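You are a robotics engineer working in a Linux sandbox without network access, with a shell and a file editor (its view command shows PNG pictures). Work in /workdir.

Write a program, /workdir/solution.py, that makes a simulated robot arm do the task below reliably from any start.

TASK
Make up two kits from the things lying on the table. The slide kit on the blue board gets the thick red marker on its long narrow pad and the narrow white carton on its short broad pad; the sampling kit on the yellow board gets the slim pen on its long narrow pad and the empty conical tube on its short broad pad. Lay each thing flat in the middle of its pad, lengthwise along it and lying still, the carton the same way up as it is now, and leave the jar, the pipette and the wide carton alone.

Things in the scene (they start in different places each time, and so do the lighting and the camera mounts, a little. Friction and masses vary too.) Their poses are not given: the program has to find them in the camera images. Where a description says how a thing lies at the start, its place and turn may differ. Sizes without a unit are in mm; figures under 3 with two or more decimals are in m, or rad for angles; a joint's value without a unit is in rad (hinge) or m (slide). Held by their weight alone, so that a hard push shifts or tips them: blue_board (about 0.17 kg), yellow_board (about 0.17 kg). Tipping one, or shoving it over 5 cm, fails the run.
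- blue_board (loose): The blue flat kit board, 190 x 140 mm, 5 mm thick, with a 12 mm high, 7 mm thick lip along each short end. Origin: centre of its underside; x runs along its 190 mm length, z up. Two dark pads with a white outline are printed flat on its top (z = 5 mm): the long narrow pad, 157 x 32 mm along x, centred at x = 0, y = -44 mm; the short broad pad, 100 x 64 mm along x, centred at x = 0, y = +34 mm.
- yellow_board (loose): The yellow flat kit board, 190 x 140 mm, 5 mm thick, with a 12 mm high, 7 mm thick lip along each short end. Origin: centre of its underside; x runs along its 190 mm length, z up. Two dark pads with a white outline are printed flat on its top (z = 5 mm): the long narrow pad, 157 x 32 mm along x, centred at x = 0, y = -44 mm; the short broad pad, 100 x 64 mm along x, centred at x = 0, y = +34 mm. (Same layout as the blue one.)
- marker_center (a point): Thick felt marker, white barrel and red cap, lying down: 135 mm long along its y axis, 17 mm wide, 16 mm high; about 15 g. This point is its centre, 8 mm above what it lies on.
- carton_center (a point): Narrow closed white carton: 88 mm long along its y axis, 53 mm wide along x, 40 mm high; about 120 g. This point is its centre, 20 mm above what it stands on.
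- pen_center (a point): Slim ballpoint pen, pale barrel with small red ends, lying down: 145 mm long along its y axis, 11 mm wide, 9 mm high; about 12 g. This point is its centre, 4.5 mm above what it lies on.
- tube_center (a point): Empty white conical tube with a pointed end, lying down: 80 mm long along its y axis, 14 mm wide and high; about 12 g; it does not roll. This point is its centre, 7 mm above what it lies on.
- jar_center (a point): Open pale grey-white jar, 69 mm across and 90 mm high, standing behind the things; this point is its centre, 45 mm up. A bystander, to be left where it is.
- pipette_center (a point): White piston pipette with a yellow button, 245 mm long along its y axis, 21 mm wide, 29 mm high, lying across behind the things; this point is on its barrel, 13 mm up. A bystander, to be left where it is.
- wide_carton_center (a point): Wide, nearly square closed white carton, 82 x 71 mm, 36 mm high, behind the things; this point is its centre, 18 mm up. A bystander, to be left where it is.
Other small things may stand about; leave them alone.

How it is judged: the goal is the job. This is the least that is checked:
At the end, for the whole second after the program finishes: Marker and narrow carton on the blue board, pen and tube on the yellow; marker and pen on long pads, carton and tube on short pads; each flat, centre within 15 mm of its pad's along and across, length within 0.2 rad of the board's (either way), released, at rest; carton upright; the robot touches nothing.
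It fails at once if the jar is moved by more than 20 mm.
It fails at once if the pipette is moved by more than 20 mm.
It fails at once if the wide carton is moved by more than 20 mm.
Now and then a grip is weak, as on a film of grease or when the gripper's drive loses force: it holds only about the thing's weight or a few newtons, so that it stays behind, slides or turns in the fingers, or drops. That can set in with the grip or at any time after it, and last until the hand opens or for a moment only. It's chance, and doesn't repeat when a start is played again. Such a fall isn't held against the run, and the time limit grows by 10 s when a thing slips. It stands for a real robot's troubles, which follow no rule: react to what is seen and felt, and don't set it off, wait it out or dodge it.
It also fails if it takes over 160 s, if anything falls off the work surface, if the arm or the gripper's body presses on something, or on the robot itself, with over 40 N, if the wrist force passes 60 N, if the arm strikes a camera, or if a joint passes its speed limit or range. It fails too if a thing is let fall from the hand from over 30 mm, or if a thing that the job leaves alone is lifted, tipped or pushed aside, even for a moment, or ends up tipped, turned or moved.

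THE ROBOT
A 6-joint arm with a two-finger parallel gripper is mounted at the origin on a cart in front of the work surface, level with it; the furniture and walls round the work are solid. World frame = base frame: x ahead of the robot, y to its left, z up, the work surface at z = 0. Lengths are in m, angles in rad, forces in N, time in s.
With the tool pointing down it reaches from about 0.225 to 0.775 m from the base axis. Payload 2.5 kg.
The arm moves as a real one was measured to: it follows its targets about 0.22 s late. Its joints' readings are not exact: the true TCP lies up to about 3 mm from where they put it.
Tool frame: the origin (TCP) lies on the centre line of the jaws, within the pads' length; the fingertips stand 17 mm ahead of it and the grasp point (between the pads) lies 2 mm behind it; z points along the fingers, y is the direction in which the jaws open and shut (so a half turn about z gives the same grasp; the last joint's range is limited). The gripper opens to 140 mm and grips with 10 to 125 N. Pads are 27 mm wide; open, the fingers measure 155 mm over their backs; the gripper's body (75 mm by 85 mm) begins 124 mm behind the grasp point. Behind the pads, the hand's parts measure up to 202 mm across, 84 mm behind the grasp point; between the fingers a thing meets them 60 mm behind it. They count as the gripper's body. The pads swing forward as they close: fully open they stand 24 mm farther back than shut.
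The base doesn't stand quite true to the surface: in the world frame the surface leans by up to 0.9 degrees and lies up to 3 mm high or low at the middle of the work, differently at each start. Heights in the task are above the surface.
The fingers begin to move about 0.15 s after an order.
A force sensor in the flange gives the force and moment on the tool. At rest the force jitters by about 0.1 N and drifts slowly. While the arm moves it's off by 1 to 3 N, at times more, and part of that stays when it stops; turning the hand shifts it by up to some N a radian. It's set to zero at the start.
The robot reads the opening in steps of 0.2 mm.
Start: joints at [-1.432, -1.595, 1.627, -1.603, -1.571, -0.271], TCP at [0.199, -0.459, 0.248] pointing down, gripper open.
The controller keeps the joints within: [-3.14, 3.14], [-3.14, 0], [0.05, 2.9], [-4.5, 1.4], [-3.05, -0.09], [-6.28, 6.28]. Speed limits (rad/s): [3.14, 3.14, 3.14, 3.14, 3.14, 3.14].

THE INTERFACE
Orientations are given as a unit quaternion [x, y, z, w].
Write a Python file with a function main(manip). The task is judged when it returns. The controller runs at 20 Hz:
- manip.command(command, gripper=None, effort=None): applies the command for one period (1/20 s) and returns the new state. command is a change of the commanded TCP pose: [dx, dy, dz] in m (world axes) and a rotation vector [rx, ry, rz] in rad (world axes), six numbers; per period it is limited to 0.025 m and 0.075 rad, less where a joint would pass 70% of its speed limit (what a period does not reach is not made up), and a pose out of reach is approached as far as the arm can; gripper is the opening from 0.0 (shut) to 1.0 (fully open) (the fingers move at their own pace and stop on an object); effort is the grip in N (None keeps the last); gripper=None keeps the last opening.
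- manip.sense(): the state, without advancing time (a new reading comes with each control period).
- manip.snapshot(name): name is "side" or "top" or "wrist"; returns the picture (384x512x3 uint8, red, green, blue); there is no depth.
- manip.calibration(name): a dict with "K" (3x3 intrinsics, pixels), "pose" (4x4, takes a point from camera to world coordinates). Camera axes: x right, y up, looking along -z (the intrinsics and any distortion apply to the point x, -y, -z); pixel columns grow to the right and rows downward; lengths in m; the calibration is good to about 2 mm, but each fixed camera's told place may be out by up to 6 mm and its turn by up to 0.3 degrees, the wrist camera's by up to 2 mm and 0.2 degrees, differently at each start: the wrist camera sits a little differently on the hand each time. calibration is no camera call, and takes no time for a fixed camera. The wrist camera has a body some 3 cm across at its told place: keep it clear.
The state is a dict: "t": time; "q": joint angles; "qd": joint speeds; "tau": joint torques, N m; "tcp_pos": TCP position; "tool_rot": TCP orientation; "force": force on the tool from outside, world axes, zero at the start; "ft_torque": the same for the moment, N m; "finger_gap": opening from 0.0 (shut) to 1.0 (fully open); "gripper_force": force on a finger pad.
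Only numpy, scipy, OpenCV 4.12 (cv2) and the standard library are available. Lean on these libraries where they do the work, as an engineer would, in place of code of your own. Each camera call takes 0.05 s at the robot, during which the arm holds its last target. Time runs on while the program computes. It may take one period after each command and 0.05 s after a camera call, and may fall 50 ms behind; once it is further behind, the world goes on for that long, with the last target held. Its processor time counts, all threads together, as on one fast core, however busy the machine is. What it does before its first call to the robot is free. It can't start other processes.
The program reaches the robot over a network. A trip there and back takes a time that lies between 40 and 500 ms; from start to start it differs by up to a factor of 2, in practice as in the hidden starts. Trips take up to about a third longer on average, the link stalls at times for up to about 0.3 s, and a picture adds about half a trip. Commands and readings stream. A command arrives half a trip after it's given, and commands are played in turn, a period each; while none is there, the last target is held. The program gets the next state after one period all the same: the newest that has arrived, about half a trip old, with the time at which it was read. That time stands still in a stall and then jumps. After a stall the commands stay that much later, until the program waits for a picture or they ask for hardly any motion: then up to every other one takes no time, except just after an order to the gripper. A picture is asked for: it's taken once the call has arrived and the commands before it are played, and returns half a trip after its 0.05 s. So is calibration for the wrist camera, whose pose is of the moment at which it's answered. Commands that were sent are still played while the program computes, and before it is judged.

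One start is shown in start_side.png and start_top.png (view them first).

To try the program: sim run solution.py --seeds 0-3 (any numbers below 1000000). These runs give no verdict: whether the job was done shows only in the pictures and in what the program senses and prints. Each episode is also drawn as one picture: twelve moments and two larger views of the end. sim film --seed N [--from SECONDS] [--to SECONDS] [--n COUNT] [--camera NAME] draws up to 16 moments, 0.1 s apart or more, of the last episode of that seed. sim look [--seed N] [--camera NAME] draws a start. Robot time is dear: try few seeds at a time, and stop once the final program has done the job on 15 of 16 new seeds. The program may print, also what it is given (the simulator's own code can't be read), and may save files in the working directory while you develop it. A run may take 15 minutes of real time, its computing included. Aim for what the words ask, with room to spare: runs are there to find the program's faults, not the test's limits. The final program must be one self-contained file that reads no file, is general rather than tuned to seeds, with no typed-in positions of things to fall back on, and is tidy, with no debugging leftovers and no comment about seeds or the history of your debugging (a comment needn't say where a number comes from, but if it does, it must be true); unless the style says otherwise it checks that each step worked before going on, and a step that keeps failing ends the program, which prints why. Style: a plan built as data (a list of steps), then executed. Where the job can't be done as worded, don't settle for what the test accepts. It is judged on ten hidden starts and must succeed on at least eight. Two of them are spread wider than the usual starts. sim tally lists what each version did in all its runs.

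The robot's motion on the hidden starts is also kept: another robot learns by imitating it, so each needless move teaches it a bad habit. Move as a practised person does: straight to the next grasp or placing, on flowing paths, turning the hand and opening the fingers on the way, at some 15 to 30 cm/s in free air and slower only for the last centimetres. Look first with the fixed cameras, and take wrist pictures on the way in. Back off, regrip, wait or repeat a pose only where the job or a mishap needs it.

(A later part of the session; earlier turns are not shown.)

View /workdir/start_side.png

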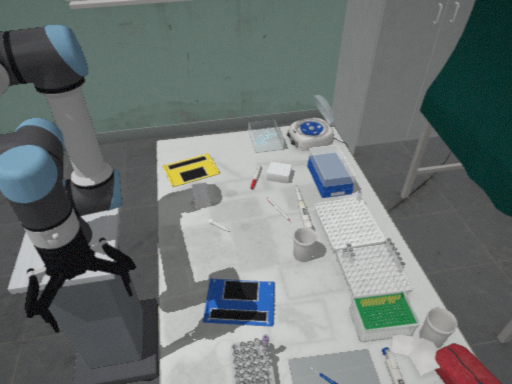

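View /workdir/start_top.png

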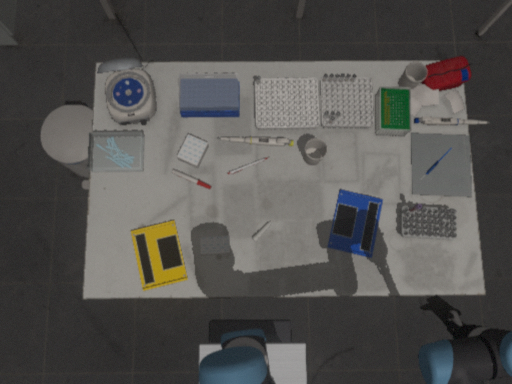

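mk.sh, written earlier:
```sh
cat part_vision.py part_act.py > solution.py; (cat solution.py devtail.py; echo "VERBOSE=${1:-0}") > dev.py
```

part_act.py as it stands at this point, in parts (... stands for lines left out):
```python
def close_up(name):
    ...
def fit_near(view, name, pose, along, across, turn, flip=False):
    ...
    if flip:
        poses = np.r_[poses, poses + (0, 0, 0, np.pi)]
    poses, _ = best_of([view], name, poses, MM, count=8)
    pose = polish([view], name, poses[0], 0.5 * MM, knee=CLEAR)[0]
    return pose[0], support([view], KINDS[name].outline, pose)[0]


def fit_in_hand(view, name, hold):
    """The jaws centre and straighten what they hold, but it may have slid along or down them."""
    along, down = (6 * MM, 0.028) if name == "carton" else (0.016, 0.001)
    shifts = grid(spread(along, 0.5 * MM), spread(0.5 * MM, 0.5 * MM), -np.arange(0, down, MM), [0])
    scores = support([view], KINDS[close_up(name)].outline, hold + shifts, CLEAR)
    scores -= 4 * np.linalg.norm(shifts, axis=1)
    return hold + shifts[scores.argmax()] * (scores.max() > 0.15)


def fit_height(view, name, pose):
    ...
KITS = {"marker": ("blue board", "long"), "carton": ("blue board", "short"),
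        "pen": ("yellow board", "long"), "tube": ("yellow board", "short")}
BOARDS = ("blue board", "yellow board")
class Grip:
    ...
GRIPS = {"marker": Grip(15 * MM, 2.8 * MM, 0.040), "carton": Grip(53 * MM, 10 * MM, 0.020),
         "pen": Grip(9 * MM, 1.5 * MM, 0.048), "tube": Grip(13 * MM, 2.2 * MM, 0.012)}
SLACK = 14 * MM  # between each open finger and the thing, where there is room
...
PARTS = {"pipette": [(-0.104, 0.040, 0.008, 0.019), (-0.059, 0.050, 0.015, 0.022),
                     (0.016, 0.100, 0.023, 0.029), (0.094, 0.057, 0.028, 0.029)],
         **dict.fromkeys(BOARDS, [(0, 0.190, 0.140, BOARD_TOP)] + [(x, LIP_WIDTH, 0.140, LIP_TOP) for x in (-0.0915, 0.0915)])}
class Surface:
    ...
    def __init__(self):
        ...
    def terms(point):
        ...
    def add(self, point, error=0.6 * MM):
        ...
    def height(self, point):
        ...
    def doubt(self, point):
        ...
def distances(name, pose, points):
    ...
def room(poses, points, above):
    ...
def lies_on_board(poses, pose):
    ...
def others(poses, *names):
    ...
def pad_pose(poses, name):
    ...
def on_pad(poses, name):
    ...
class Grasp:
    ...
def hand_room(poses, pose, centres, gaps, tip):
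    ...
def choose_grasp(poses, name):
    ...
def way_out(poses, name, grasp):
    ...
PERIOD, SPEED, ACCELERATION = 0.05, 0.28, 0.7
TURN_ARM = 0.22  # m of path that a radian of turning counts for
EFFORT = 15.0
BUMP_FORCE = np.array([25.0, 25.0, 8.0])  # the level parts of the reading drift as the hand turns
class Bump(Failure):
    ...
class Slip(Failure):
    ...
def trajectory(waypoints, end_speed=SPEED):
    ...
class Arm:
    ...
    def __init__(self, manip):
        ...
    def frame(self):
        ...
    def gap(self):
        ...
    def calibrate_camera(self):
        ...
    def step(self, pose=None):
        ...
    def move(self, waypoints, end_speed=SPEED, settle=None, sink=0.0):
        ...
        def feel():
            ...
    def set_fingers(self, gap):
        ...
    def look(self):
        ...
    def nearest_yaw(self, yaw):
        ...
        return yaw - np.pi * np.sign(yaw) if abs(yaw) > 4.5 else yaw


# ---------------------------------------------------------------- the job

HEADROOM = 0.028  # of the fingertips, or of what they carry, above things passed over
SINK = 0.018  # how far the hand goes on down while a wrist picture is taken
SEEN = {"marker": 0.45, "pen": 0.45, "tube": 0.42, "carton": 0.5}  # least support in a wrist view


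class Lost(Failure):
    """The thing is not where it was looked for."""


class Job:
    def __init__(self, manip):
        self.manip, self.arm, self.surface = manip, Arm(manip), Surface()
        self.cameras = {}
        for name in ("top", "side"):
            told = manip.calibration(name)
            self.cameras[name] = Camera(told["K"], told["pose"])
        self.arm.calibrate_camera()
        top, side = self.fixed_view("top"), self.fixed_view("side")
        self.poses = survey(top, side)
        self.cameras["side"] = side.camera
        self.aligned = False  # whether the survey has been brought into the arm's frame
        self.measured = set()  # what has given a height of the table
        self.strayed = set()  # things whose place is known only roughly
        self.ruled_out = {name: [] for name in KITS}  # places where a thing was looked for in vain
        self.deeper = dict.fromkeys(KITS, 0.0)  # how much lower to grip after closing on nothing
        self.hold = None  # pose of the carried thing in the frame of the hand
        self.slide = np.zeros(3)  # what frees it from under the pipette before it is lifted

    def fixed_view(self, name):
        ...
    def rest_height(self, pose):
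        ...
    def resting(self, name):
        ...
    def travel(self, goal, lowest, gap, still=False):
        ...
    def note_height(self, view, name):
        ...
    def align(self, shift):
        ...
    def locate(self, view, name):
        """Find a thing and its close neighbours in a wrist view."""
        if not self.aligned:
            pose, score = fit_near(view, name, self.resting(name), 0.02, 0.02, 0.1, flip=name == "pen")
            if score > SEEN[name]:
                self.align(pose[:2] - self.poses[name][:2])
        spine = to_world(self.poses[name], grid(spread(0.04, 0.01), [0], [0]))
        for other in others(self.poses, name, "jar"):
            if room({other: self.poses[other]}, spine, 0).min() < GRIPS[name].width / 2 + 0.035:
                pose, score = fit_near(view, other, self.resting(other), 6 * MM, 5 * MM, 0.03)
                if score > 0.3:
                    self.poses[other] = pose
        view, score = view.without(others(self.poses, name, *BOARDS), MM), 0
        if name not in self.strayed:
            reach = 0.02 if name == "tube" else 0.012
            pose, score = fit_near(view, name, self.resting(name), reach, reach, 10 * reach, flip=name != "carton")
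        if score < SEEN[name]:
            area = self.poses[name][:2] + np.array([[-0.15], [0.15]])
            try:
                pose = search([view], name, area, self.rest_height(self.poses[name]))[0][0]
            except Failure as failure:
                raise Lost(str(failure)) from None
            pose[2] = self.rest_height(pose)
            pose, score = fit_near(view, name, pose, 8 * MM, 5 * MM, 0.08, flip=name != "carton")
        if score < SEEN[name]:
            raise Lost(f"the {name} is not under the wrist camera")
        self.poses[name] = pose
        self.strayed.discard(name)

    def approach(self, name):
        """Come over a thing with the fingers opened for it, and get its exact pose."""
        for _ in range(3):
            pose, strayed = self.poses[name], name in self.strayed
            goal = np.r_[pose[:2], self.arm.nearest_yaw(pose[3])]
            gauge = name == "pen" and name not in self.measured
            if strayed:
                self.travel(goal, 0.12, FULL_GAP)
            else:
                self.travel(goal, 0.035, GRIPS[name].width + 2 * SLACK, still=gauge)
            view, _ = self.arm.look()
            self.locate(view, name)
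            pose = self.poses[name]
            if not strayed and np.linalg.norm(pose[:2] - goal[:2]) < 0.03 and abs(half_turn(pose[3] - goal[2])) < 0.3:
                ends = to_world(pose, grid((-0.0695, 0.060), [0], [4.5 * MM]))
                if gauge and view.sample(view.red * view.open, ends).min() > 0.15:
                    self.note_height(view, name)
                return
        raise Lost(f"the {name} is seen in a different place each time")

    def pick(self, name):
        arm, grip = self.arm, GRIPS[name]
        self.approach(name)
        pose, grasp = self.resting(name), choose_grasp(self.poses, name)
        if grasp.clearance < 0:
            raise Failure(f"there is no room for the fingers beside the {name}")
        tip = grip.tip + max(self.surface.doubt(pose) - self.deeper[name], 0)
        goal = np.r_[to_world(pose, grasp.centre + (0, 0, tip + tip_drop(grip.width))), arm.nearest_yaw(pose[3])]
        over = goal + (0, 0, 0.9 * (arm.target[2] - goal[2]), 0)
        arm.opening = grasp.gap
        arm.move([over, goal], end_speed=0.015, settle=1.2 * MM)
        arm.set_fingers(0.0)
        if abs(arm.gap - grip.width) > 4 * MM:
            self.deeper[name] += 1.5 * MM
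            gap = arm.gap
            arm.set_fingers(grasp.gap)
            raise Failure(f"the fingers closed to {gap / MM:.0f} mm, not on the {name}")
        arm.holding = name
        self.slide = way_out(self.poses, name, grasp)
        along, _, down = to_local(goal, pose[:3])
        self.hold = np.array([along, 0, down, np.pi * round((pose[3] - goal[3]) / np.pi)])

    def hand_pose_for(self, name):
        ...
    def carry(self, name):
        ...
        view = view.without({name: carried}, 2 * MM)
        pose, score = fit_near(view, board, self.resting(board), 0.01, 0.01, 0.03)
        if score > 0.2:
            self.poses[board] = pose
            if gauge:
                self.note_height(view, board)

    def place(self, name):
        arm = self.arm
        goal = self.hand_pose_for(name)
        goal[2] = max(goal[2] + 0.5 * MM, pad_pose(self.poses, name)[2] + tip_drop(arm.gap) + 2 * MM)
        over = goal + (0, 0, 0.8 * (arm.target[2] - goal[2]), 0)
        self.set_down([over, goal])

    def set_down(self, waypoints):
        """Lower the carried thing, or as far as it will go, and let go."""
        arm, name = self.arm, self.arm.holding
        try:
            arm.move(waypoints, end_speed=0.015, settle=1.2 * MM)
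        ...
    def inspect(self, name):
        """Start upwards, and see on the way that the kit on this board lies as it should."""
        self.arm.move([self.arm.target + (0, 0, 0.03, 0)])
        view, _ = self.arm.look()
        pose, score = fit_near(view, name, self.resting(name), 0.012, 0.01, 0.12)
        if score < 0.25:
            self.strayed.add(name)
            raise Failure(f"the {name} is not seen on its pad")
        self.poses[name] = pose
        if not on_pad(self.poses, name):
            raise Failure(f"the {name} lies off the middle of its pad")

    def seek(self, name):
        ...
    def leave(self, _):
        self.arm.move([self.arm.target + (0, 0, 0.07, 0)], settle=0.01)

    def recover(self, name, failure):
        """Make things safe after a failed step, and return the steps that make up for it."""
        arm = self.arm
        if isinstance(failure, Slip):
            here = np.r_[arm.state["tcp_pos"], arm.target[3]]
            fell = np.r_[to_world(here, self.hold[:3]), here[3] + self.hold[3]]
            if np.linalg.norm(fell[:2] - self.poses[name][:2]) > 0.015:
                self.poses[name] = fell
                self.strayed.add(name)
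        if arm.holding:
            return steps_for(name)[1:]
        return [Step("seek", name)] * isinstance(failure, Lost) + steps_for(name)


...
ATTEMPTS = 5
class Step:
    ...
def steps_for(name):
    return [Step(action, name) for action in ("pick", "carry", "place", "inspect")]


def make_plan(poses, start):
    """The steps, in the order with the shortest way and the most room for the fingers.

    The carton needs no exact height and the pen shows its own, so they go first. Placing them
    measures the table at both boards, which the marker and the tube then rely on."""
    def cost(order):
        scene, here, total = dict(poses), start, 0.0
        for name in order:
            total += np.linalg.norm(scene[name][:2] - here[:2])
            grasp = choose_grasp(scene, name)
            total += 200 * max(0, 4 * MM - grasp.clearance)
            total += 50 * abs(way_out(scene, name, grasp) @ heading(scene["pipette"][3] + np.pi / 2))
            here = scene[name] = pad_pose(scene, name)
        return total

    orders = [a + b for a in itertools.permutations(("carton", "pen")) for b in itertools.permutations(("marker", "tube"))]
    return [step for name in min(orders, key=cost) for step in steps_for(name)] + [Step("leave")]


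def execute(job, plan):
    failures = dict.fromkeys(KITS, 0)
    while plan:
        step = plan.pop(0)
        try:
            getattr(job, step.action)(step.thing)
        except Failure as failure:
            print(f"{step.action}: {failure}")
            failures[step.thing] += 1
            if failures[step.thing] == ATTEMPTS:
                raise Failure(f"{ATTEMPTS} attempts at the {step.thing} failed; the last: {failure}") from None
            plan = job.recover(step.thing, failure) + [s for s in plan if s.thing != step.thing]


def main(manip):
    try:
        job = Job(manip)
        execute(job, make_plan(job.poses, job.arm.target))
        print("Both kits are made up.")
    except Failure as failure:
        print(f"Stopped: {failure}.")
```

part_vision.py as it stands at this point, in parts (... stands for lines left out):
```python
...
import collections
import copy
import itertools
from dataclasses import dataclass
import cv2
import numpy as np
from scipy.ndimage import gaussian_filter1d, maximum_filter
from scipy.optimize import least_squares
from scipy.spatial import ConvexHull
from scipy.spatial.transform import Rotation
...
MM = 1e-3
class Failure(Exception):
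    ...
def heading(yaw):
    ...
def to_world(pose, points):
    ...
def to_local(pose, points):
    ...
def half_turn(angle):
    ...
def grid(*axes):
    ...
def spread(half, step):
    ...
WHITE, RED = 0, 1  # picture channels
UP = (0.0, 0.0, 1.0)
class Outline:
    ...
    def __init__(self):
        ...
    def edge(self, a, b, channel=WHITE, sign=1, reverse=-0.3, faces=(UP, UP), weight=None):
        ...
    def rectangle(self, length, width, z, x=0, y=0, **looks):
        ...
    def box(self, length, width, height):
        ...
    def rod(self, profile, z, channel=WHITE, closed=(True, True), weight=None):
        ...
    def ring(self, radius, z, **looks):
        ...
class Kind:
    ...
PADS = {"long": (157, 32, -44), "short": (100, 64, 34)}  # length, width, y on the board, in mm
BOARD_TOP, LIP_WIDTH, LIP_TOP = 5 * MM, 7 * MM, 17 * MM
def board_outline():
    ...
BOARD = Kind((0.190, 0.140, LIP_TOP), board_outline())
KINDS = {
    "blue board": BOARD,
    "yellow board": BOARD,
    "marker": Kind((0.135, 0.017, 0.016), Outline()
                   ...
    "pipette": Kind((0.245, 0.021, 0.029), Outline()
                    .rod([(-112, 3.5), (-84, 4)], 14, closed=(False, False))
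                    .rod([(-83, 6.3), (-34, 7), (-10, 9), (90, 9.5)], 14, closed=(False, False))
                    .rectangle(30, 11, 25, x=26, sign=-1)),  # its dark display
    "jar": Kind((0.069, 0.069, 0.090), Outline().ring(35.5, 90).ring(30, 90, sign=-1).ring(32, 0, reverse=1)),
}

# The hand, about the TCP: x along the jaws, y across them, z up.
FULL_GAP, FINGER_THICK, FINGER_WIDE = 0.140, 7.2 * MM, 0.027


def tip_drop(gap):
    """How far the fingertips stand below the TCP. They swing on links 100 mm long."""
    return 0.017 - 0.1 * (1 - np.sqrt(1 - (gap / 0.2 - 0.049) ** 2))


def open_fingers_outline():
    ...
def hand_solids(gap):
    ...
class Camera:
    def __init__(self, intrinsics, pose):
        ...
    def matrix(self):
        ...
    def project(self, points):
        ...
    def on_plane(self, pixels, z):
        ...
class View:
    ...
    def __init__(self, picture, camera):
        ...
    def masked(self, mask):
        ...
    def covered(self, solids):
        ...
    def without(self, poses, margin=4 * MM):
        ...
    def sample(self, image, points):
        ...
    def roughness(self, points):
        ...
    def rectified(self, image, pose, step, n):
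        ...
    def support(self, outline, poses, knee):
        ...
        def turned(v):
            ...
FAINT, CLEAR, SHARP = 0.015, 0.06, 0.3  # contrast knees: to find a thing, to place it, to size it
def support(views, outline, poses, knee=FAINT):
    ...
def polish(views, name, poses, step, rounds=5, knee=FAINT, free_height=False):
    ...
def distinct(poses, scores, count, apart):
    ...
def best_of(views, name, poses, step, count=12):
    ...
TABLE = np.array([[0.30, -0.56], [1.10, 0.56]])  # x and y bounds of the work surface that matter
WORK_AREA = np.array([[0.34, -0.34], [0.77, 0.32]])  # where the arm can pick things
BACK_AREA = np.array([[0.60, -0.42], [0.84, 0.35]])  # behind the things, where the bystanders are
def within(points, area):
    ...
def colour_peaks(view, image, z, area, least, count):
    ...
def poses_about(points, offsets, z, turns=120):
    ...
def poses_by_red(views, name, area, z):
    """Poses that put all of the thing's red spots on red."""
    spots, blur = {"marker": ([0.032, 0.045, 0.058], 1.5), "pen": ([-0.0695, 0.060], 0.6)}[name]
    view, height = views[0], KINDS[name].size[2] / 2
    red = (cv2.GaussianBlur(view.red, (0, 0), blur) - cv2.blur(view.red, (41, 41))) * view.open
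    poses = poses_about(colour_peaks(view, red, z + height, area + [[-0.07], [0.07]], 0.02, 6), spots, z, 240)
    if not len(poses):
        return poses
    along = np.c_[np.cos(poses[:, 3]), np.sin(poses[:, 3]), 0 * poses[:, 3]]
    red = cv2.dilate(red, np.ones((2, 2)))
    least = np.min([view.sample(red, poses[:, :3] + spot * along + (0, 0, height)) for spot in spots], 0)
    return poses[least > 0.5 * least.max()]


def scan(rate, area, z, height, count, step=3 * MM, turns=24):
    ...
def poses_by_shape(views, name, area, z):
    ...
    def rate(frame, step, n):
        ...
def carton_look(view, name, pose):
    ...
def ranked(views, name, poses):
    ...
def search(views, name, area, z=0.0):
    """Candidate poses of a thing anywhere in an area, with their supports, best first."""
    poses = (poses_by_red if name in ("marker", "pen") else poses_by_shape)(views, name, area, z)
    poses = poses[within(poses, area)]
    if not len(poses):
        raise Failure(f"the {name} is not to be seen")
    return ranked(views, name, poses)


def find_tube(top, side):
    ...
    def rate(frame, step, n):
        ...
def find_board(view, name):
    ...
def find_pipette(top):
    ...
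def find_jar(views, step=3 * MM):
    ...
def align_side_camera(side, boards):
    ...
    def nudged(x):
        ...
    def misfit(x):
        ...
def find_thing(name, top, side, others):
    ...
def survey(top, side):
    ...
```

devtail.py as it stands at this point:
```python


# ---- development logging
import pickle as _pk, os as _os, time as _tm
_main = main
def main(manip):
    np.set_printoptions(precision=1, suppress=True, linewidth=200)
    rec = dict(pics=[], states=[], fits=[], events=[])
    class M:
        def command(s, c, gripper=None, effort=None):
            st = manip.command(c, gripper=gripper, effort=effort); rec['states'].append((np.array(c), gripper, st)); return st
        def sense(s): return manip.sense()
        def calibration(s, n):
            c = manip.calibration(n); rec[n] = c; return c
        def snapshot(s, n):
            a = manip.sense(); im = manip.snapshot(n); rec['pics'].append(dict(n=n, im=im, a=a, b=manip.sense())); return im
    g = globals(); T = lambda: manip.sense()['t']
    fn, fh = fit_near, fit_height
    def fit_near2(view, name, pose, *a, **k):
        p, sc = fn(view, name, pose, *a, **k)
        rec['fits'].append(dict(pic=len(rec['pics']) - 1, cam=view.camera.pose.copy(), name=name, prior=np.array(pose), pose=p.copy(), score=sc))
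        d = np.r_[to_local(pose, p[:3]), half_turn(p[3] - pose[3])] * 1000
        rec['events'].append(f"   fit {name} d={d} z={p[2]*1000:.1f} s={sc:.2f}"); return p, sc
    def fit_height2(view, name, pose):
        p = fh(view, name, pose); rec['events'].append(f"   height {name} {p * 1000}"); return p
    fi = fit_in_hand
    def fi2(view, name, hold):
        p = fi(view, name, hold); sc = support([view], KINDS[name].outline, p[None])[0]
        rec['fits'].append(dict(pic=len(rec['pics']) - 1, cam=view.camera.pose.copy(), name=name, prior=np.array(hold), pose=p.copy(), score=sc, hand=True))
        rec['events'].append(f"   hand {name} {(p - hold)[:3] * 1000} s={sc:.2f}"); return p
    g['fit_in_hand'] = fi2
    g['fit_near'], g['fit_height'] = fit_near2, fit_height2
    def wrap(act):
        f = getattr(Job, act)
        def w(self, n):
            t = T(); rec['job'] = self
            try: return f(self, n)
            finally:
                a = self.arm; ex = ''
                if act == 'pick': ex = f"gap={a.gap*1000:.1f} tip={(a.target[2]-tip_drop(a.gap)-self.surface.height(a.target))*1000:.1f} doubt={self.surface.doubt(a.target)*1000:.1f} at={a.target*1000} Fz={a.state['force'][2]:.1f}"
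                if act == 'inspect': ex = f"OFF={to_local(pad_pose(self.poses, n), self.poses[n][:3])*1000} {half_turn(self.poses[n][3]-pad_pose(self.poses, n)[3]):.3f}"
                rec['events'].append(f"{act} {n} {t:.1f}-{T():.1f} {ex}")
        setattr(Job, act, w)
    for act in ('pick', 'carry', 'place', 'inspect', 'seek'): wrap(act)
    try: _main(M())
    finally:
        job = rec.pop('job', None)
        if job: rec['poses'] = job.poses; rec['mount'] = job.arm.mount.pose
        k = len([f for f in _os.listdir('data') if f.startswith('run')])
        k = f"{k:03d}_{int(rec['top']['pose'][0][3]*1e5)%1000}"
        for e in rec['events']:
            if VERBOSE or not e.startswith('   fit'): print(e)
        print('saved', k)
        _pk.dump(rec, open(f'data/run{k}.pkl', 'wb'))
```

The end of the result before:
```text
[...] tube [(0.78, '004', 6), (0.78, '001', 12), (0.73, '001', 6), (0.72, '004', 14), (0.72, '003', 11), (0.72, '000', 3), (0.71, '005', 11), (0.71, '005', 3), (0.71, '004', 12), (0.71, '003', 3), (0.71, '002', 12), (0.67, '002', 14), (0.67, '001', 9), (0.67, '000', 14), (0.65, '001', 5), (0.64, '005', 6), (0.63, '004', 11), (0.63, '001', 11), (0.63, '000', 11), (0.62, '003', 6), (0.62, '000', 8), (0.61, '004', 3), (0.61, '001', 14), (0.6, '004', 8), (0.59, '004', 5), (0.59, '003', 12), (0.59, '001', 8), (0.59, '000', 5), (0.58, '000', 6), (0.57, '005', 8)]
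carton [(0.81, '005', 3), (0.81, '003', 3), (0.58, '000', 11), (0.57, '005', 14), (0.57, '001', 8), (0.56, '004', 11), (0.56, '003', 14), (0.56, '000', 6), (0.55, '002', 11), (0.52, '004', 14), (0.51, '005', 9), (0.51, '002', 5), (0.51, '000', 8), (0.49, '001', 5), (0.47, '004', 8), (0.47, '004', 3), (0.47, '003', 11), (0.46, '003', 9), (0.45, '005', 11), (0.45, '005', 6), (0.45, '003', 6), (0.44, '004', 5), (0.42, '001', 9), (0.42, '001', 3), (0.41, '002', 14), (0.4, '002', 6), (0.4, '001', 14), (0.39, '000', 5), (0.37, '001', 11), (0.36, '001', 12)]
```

```bash
cd /workdir; python3 - <<'E'
s=open('part_act.py').read()
s=s.replace('''    return hold + shifts[scores.argmax()] * (scores.max() > 0.15)
''','''    shift = shifts[scores.argmax()] * (scores.max() > 0.15)
    shift[2] = min(shift[2] + 5 * MM, 0)  # the carton's top looks that much lower than it is
    return hold + shift
''')
s=s.replace('''                self.align(pose[:2] - self.poses[name][:2])''','''                landmark = (np.mean(RED_SPOTS.get(name, 0)), 0, 0)  # the survey may have the pen back to front
                self.align((to_world(pose, landmark) - to_world(self.poses[name], landmark))[:2])''')
s=s.replace('''            if score > SEEN[name]:
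                landmark''','''            if recognised(view, name, pose, score):
                landmark''')
s=s.replace('''        view, score = view.without(others(self.poses, name, *BOARDS), MM), 0
''','''        view, pose, score = view.without(others(self.poses, name, *BOARDS), MM), self.poses[name], 0
''').replace("        if score < SEEN[name]:\n","        if not recognised(view, name, pose, score):\n")
s=s.replace('''SEEN = {"marker": 0.45, "pen": 0.45, "tube": 0.42, "carton": 0.5}  # least support in a wrist view\n''','')
s=s.replace('''def fit_in_hand(''','''def redness(view, name, pose):
    """How red the view is at each of a thing's red spots."""
    return view.sample(view.red * view.open, to_world(pose, grid(RED_SPOTS[name], [0], [KINDS[name].size[2] / 2])))


def recognised(view, name, pose, score):
    """Whether a fit in a wrist view is the thing itself. One of its red spots may be hidden."""
    if name in RED_SPOTS:
        return score > 0.33 and np.sort(redness(view, name, pose))[1] > 0.12
    return score > 0.5


def fit_in_hand(''')
s=s.replace('''                ends = to_world(pose, grid((-0.0695, 0.060), [0], [4.5 * MM]))
                if gauge and view.sample(view.red * view.open, ends).min() > 0.15:
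                    self.note_height(view, name)
                return
''','''                if gauge and redness(view, name, pose).min() > 0.12:
                    self.note_height(view, name)
                return on_pad(self.poses, name)
''')
s=s.replace('''and get its exact pose."""''','''and get its exact pose. True if it
        turns out to lie on its pad already."""''')
s=s.replace("        self.approach(name)\n","")
s=s.replace('''        self.arm.move([self.arm.target + (0, 0, 0.07, 0)], settle=0.01)
''','''        """Rise clear of the work and take the last pictures."""
        self.arm.move([self.arm.target + (0, 0, 0.07, 0)], settle=0.01)
        self.last_views = self.arm.look()[0], self.fixed_view("top")

    def review(self, name):
        """See that a thing still lies on its pad: by the wrist camera if it is near, else from above."""
        board = KITS[name][0]
        near = np.linalg.norm(self.poses[board][:2] - self.arm.target[:2]) < 0.1
        view = self.last_views[0 if near else 1]
        seen = {board: fit_near(view, board, self.resting(board), 0.01, 0.01, 0.03)[0]}
        seen[name], score = fit_near(view, name, self.resting(name), 0.014, 0.012, 0.12)
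        if score < 0.25 or not on_pad(seen, name):
            raise Failure(f"the {name} no longer lies on its pad")
''')
s=s.replace('''        self.slide = np.zeros(3)  # what frees it from under the pipette before it is lifted
''','''        self.slide = np.zeros(3)  # what frees it from under the pipette before it is lifted
        self.last_views = None
''')
s=s.replace("return steps_for(name)[1:]","return steps_for(name)[2:]").replace('("pick", "carry", "place", "inspect")]','("approach", "pick", "carry", "place", "inspect")]\n\n\nCLOSING = [Step("leave")] + [Step("review", name) for name in KITS]')
s=s.replace(' + [Step("leave")]\n',' + CLOSING\n')
a=s.index("def execute"); b=s.index("def main")
s=s[:a]+'''def execute(job, plan):
    """Do the steps in turn. After a failed one, that thing's steps are planned anew."""
    failures = collections.Counter()
    while plan:
        step = plan.pop(0)
        rest = [s for s in plan if s.thing != step.thing and s not in CLOSING] + CLOSING
        try:
            if getattr(job, step.action)(step.thing):
                plan = rest
        except Failure as failure:
            print(f"{step.action}: {failure}")
            failures[step.thing] += 1
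            if step.thing is None or failures[step.thing] == ATTEMPTS:
                raise
            plan = job.recover(step.thing, failure) + rest


'''+s[b:]
s=s.replace('''        """Start upwards, and see on the way that the kit on this board lies as it should."""''','''        """Start upwards, and see on the way that the thing lies as it should."""''')
s=s.replace('''    def place(self, name):
        arm = self.arm
''','''    def place(self, name):
        """Lower the thing on to its pad, or until it is felt to land, and let go."""
        arm = self.arm
''').replace('''        self.set_down([over, goal])

    def set_down(self, waypoints):
        """Lower the carried thing, or as far as it will go, and let go."""
        arm, name = self.arm, self.arm.holding
        try:
            arm.move(waypoints,''','''        try:
            arm.move([over, goal],''')
open('part_act.py','w').write(s)
s=open('part_vision.py').read()
s=s.replace('''    spots, blur = {"marker": ([0.032, 0.045, 0.058], 1.5), "pen": ([-0.0695, 0.060], 0.6)}[name]''','''    spots, blur = RED_SPOTS[name], 1.5 if name == "marker" else 0.6''')
s=s.replace('if name in ("marker", "pen") else','if name in RED_SPOTS else')
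s=s.replace('''}

# The hand,''','''}
RED_SPOTS = {"marker": (0.032, 0.045, 0.058), "pen": (-0.0695, 0.060)}  # along each, from its centre

# The hand,''')
open('part_vision.py','w').write(s)
s=open('devtail.py').read()
s=s.replace("im=im, a=a, b=manip.sense())","im=im, a=a, b=manip.sense(), poses={k: v.copy() for k, v in rec['job'].poses.items()} if 'job' in rec else None)")
s=s.replace("('pick', 'carry', 'place', 'inspect', 'seek')","('approach', 'pick', 'carry', 'place', 'inspect', 'seek')")
s=s.replace("""        if job: rec['poses']""","""        if job:
            tops = [View(p['im'], Camera(rec['top']['K'], rec['top']['pose'])) for p in rec['pics'] if p['n'] == 'top']
            out = []
            for n in ('pipette', 'wide carton', 'jar', 'blue board', 'yellow board'):
                a, sa = fn(tops[0], n, job.poses[n] * [1, 1, 0, 1], .012, .012, .03); b, sb = fn(tops[-1], n, a, .004, .004, .03)
                out.append(f"{n} {np.linalg.norm(a[:2]-b[:2])*1000:.1f}mm {abs(a[3]-b[3])*(n!='jar'):.3f} ({sa:.2f}/{sb:.2f})")
            rec['events'].append('moved: ' + '; '.join(out))
        if job: rec['poses']""")
s=s.replace("if VERBOSE or not e.startswith('   fit'): print(e)","if VERBOSE or not e.startswith(('   fit', 'carry', 'place', 'approach', '   height f')): print(e)")
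open('devtail.py','w').write(s)
E
sh mk.sh 0; cat > t2.py <<'E'
exec(open('/dev/stdin').read())
E
python3 - <<'E'
import pickle,glob,numpy as np,solution as S,cv2
for f in sorted(glob.glob('data/run*')):
    r=pickle.load(open(f,'rb'));F=[x for x in r['fits'] if x['name']=='pen'][-1]
    p=r['pics'][F['pic']];v=S.View(p['im'],S.Camera(r['wrist']['K'],r['mount']));v=v.masked(1 - cv2.dilate(v.covered(S.hand_solids(p['b']['finger_gap']*.14)), np.ones((5, 5))));v.camera=S.Camera(r['wrist']['K'],F['cam'])
    b=S.fit_height(v.without({'pen':F['pose']},.002),'yellow board',r['poses']['yellow board']);q=S.fit_height(v,'pen',F['pose'])
    print(f,'pen-board',(q[2]-b[2]-.005)*1000,'board timing',(b[2]-r['poses']['yellow board'][2])*1000)
E
sim run dev.py --seeds 20,24,32,90,123,151
```

```text
data/run000_597.pkl pen-board 3.4295144775101205 board timing -0.45159722999999885
data/run001_924.pkl pen-board 2.845277267174728 board timing 0.59976
data/run002_144.pkl pen-board 2.0166711544198748 board timing -1.1725395
data/run003_644.pkl pen-board 1.9827030832121384 board timing -0.1376493300000001
data/run004_524.pkl pen-board -9.00484844384075 board timing 3.90604755
data/run005_644.pkl pen-board 1.305683295475619 board timing 1.3507508700000004
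seed 20: ran (42.46 s, 2.11 s of it while the program computed)
  peaks (forces smoothed over 0.04 s; joint_speed as a share of its limit): {'wrist_N': 7.02, 'joint_speed': 0.41}
  printed:
    inspect: the marker lies off the middle of its pad
    Both kits are made up.
       height pen [ 556.6  143.6    0.7 2572.5]
    pick pen 5.5-7.1 gap=8.2 tip=2.1 doubt=0.6 at=[ 556.6  143.6   19.7 -569.1] Fz=1.4
       hand pen [ 0.5 -0.5  0. ] s=0.50
       height yellow board [ 421.3  307.3   -0.4 3442.9]
    inspect pen 10.8-11.4 OFF=[ 0.2  0.6 -0. ] -0.001
    pick carton 14.3-15.9 gap=52.4 tip=11.0 doubt=1.0 at=[ 604.5  -21.4   26.7 1746.2] Fz=1.7
       hand carton [-0.5  0.5  0. ] s=0.43
       height blue board [ 521.7 -361.7    7.    23.4]
    inspect carton 19.9-20.6 OFF=[-0.8  1.1 -0.6] 0.000
    pick marker 22.5-24.5 gap=14.6 tip=3.7 doubt=0.8 at=[ 651.6 -171.4   24.8 2765.1] Fz=1.4
       hand marker [1.5 0.5 0. ] s=0.29
    inspect marker 28.6-29.2 OFF=[-10.9   0.3   0.5] 0.008
    pick tube 33.1-34.8 gap=12.4 tip=2.7 doubt=0.5 at=[ 453.3  -70.7   23.4 1584.7] Fz=1.5
       hand tube [ 0.5 -0.5  0. ] s=0.55
    inspect tube 38.8-39.6 OFF=[-0.9  0.2  0.4] 0.022
    moved: pipette 1.2mm 0.001 (0.58/0.58); wide carton 0.1mm 0.001 (0.65/0.66); jar 0.1mm 0.000 (0.50/0.51); blue board 2.3mm 0.008 (0.58/0.38); yellow board 8.3mm 0.081 (0.82/0.24)
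    saved 007_286
seed 24: ran (45.55 s, 2.37 s of it while the program computed)
  peaks (forces smoothed over 0.04 s; joint_speed as a share of its limit): {'wrist_N': 5.22, 'joint_speed': 0.41}
  printed:
    carry: the pen slipped out of the fingers
    carry: the tube slipped out of the fingers
    Both kits are made up.
       height pen [ 435.7  -41.5    0.9 1253.8]
    pick pen 4.7-6.3 gap=8.2 tip=2.1 doubt=0.6 at=[  435.7   -41.5    19.9 -1887.7] Fz=2.2
    pick pen 7.8-9.2 gap=8.2 tip=2.1 doubt=0.6 at=[  434.7   -40.6    19.9 -1890.8] Fz=2.5
       hand pen [ 1.5 -0.5  0. ] s=0.57
       height yellow board [ 453.9  379.8    6.4 2902.6]
    inspect pen 14.1-14.7 OFF=[-0.9 -0.3  0.3] -0.013
    pick carton 16.6-18.3 gap=52.5 tip=10.4 doubt=0.4 at=[  464.    191.3    28.9 -3891.9] Fz=3.6
       hand carton [-1.   0.5  0. ] s=0.37
       height blue board [ 465.4 -241.5   -0.5   12.8]
    inspect carton 22.6-23.2 OFF=[-0.8  0.7  0.1] -0.001
    pick marker 25.3-26.7 gap=14.4 tip=3.5 doubt=0.8 at=[  546.    -34.3    22.  -4086.5] Fz=1.7
       hand marker [-0.5  0.5  0. ] s=0.58
    inspect marker 30.8-31.4 OFF=[-0.3  0.3 -0.5] 0.003
    pick tube 34.0-35.5 gap=12.6 tip=3.3 doubt=1.1 at=[  589.6   103.1    23.2 -3631.1] Fz=1.9
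    pick tube 37.2-38.6 gap=12.6 tip=3.3 doubt=1.1 at=[  589.8   103.8    23.2 -3616.9] Fz=2.0
       hand tube [1. 0. 0.] s=0.70
    inspect tube 41.9-42.6 OFF=[ 0.7  0.5 -0.4] 0.008
    moved: pipette 0.2mm 0.001 (0.49/0.49); wide carton 0.1mm 0.004 (0.51/0.51); jar 0.2mm 0.000 (0.50/0.50); blue board 1.8mm 0.022 (0.64/0.53); yellow board 1.4mm 0.016 (0.77/0.37)
    saved 009_445
seed 32: ran (37.09 s, 2.37 s of it while the program computed)
  peaks (forces smoothed over 0.04 s; joint_speed as a share of its limit): {'wrist_N': 4.53, 'joint_speed': 0.38}
  printed:
    pick: there is no room for the fingers beside the tube
    pick: there is no room for the fingers beside the tube
    pick: there is no room for the fingers beside the tube
    pick: there is no room for the fingers beside the tube
    pick: there is no room for the fingers beside the tube
    Stopped: there is no room for the fingers beside the tube.
    pick carton 4.8-6.5 gap=52.7 tip=12.3 doubt=2.4 at=[  442.8   -35.6    27.  -2557.7] Fz=4.0
       hand carton [-0.5  0.5  0. ] s=0.43
       height blue board [ 472.3 -280.7    4.6 6180.5]
    inspect carton 10.1-10.9 OFF=[-1.4 -1.7 -0.4] 0.010
       height pen [ 599.9   30.5    4.7 8338.6]
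    pick pen 13.3-14.8 gap=8.1 tip=2.1 doubt=0.6 at=[  599.9    30.5    23.5 -4227.7] Fz=1.3
       hand pen [0.  0.5 0. ] s=0.55
       height yellow board [ 405.4  206.1    3.6 3256.5]
    inspect pen 18.9-19.5 OFF=[-0.6  0.7 -0.1] 0.000
    pick marker 21.5-23.1 gap=14.6 tip=3.6 doubt=0.8 at=[  627.2   233.2    24.7 -2993.7] Fz=1.2
       hand marker [-2.   0.5  0. ] s=0.51
    inspect marker 27.8-28.6 OFF=[-1.2  1.   0.1] 0.037
    pick tube 31.5-31.5 gap=41.1 tip=41.9 doubt=0.8 at=[  653.6  -254.     62.5 -1439.9] Fz=0.3
    pick tube 32.7-32.7 gap=41.1 tip=101.9 doubt=0.8 at=[  660.9  -251.8   122.6 -1491.3] Fz=-0.1
    pick tube 33.7-33.7 gap=41.1 tip=101.9 doubt=0.8 at=[  662.2  -252.    122.6 -1496.2] Fz=-0.2
    pick tube 34.6-34.6 gap=41.1 tip=101.9 doubt=0.8 at=[  662.1  -252.2   122.6 -1489.3] Fz=0.3
    pick tube 35.5-35.5 gap=41.1 tip=101.9 doubt=0.8 at=[  662.1  -252.4   122.6 -1488.3] Fz=-0.1
    moved: pipette 0.1mm 0.000 (0.53/0.53); wide carton 0.1mm 0.001 (0.56/0.57); jar 0.2mm 0.000 (0.51/0.51); blue board 0.0mm 0.001 (0.68/0.68); yellow board 0.0mm 0.000 (0.79/0.79)
    saved 008_329
seed 90: ran (40.29 s, 2.12 s of it while the program computed)
  peaks (forces smoothed over 0.04 s; joint_speed as a share of its limit): {'wrist_N': 2.55, 'joint_speed': 0.35}
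  printed:
    Both kits are made up.
       height pen [ 525.8 -149.3    3.5 2784.2]
    pick pen 4.9-6.4 gap=8.2 tip=2.1 doubt=0.6 at=[ 525.8 -149.3   22.4 -357.4] Fz=1.9
       hand pen [ 0.5 -0.5  0. ] s=0.56
       height yellow board [ 542.7 -296.3    5.5 3365.2]
    inspect pen 9.7-10.4 OFF=[ 0.1  0.1 -0.7] -0.004
    pick carton 12.6-14.2 gap=52.4 tip=11.0 doubt=1.1 at=[ 441.5  -28.6   28.  -186. ] Fz=2.1
       hand carton [-1.5  0.   0. ] s=0.35
       height blue board [ 494.   391.4    1.6 6241.2]
    inspect carton 18.7-19.4 OFF=[ 0.  -0.1 -0.4] -0.001
    pick tube 21.7-23.4 gap=12.4 tip=2.9 doubt=0.7 at=[ 585.5  182.5   22.4 -634.3] Fz=1.6
       hand tube [1.  0.5 0. ] s=0.58
    inspect tube 27.8-28.5 OFF=[ 0.8 -0.1  0.2] -0.009
    pick marker 30.7-32.3 gap=14.4 tip=3.7 doubt=0.9 at=[626.2  -2.3  24.  521. ] Fz=2.4
       hand marker [-0.5  0.5  0. ] s=0.50
    inspect marker 36.5-37.2 OFF=[ 1.4 -0.3  0.2] -0.003
    moved: pipette 0.4mm 0.001 (0.76/0.75); wide carton 0.9mm 0.015 (0.66/0.65); jar 0.0mm 0.000 (0.61/0.60); blue board 5.6mm 0.081 (0.73/0.26); yellow board 0.0mm 0.000 (0.79/0.75)
    saved 006_384
seed 123: ran (40.27 s, 2.17 s of it while the program computed)
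  peaks (forces smoothed over 0.04 s; joint_speed as a share of its limit): {'wrist_N': 2.87, 'joint_speed': 0.43}
  printed:
    Both kits are made up.
    pick carton 4.5-6.0 gap=52.5 tip=12.4 doubt=2.4 at=[  430.2   -43.8    27.1 -1115.1] Fz=2.1
       hand carton [0. 0. 0.] s=0.42
       height blue board [ 441.5 -224.5    5.2 6108.1]
    inspect carton 9.6-10.2 OFF=[ 1.1 -0.4 -0.5] 0.033
       height pen [ 706.6  -26.3    4.7 8332. ]
    pick pen 12.6-14.5 gap=8.1 tip=2.1 doubt=0.6 at=[  706.6   -26.3    23.6 -1092.8] Fz=0.5
       hand pen [ 0.5 -0.5  0. ] s=0.57
       height yellow board [ 469.   403.7    8.9 3016.9]
    inspect pen 19.5-20.1 OFF=[0.6 0.4 0. ] -0.009
    pick tube 22.5-24.0 gap=12.6 tip=2.6 doubt=0.4 at=[ 506.5  220.2   27.  1282.4] Fz=2.1
       hand tube [-0.5  0.5  0. ] s=0.67
    inspect tube 27.7-28.4 OFF=[ 1.2 -0.1 -0.2] 0.024
    pick marker 31.2-32.6 gap=14.4 tip=3.2 doubt=0.4 at=[ 527.1  -40.8   25.8 1355.7] Fz=1.4
       hand marker [1.5 0.  0. ] s=0.50
    inspect marker 36.7-37.4 OFF=[-3.3  0.3 -0.2] -0.018
    moved: pipette 0.2mm 0.000 (0.71/0.71); wide carton 0.2mm 0.006 (0.67/0.66); jar 0.1mm 0.000 (0.61/0.61); blue board 0.4mm 0.003 (0.78/0.38); yellow board 0.1mm 0.002 (0.81/0.80)
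    saved 011_25
seed 151: ran (43.93 s, 2.38 s of it while the program computed)
  peaks (forces smoothed over 0.04 s; joint_speed as a share of its limit): {'wrist_N': 4.34, 'joint_speed': 0.41}
  printed:
    review: the carton no longer lies on its pad
    Both kits are made up.
    pick carton 5.0-6.7 gap=52.4 tip=12.2 doubt=2.3 at=[  531.6   -64.9    26.9 -1886.8] Fz=3.7
       hand carton [-1.5  0.   0. ] s=0.33
       height blue board [ 596.3 -222.8    1.6  114.7]
    inspect carton 10.6-11.3 OFF=[-0.6  0.3 -0.2] -0.008
       height pen [ 675.8  -47.6    3.2 2254.3]
    pick pen 13.3-15.0 gap=7.9 tip=2.1 doubt=0.6 at=[  675.8   -47.6    21.9 -4028.9] Fz=0.9
       hand pen [0.  0.5 0. ] s=0.58
       height yellow board [ 435.7  305.9   -2.9 3394.8]
    inspect pen 19.7-20.4 OFF=[ 0.1  0.4 -0.1] -0.000
    pick tube 22.8-24.4 gap=12.6 tip=2.6 doubt=0.4 at=[  495.5   117.9    18.6 -4184.5] Fz=11.2
       hand tube [1. 0. 0.] s=0.58
    inspect tube 28.1-28.8 OFF=[-0.4 -0.5  0.3] 0.028
    pick marker 31.5-33.0 gap=14.4 tip=3.5 doubt=0.7 at=[  446.1   -39.5    19.3 -1525.8] Fz=2.7
       hand marker [1.5 0.5 0. ] s=0.67
    inspect marker 37.2-37.9 OFF=[0.3 0.3 0.3] 0.002
    moved: pipette 0.3mm 0.014 (0.67/0.69); wide carton 0.7mm 0.032 (0.61/0.61); jar 2.0mm 0.000 (0.49/0.33); blue board 9.8mm 0.081 (0.72/0.19); yellow board 0.0mm 0.000 (0.77/0.76)
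    saved 010_188
seed 20 drawn, picture: /workdir/pics/film_14_20.png
seed 24 drawn, picture: /workdir/pics/film_14_24.png
seed 32 drawn, picture: /workdir/pics/film_14_32.png
seed 90 drawn, picture: /workdir/pics/film_14_90.png
seed 123 drawn, picture: /workdir/pics/film_14_123.png
seed 151 drawn, picture: /workdir/pics/film_14_151.png
6 run
```

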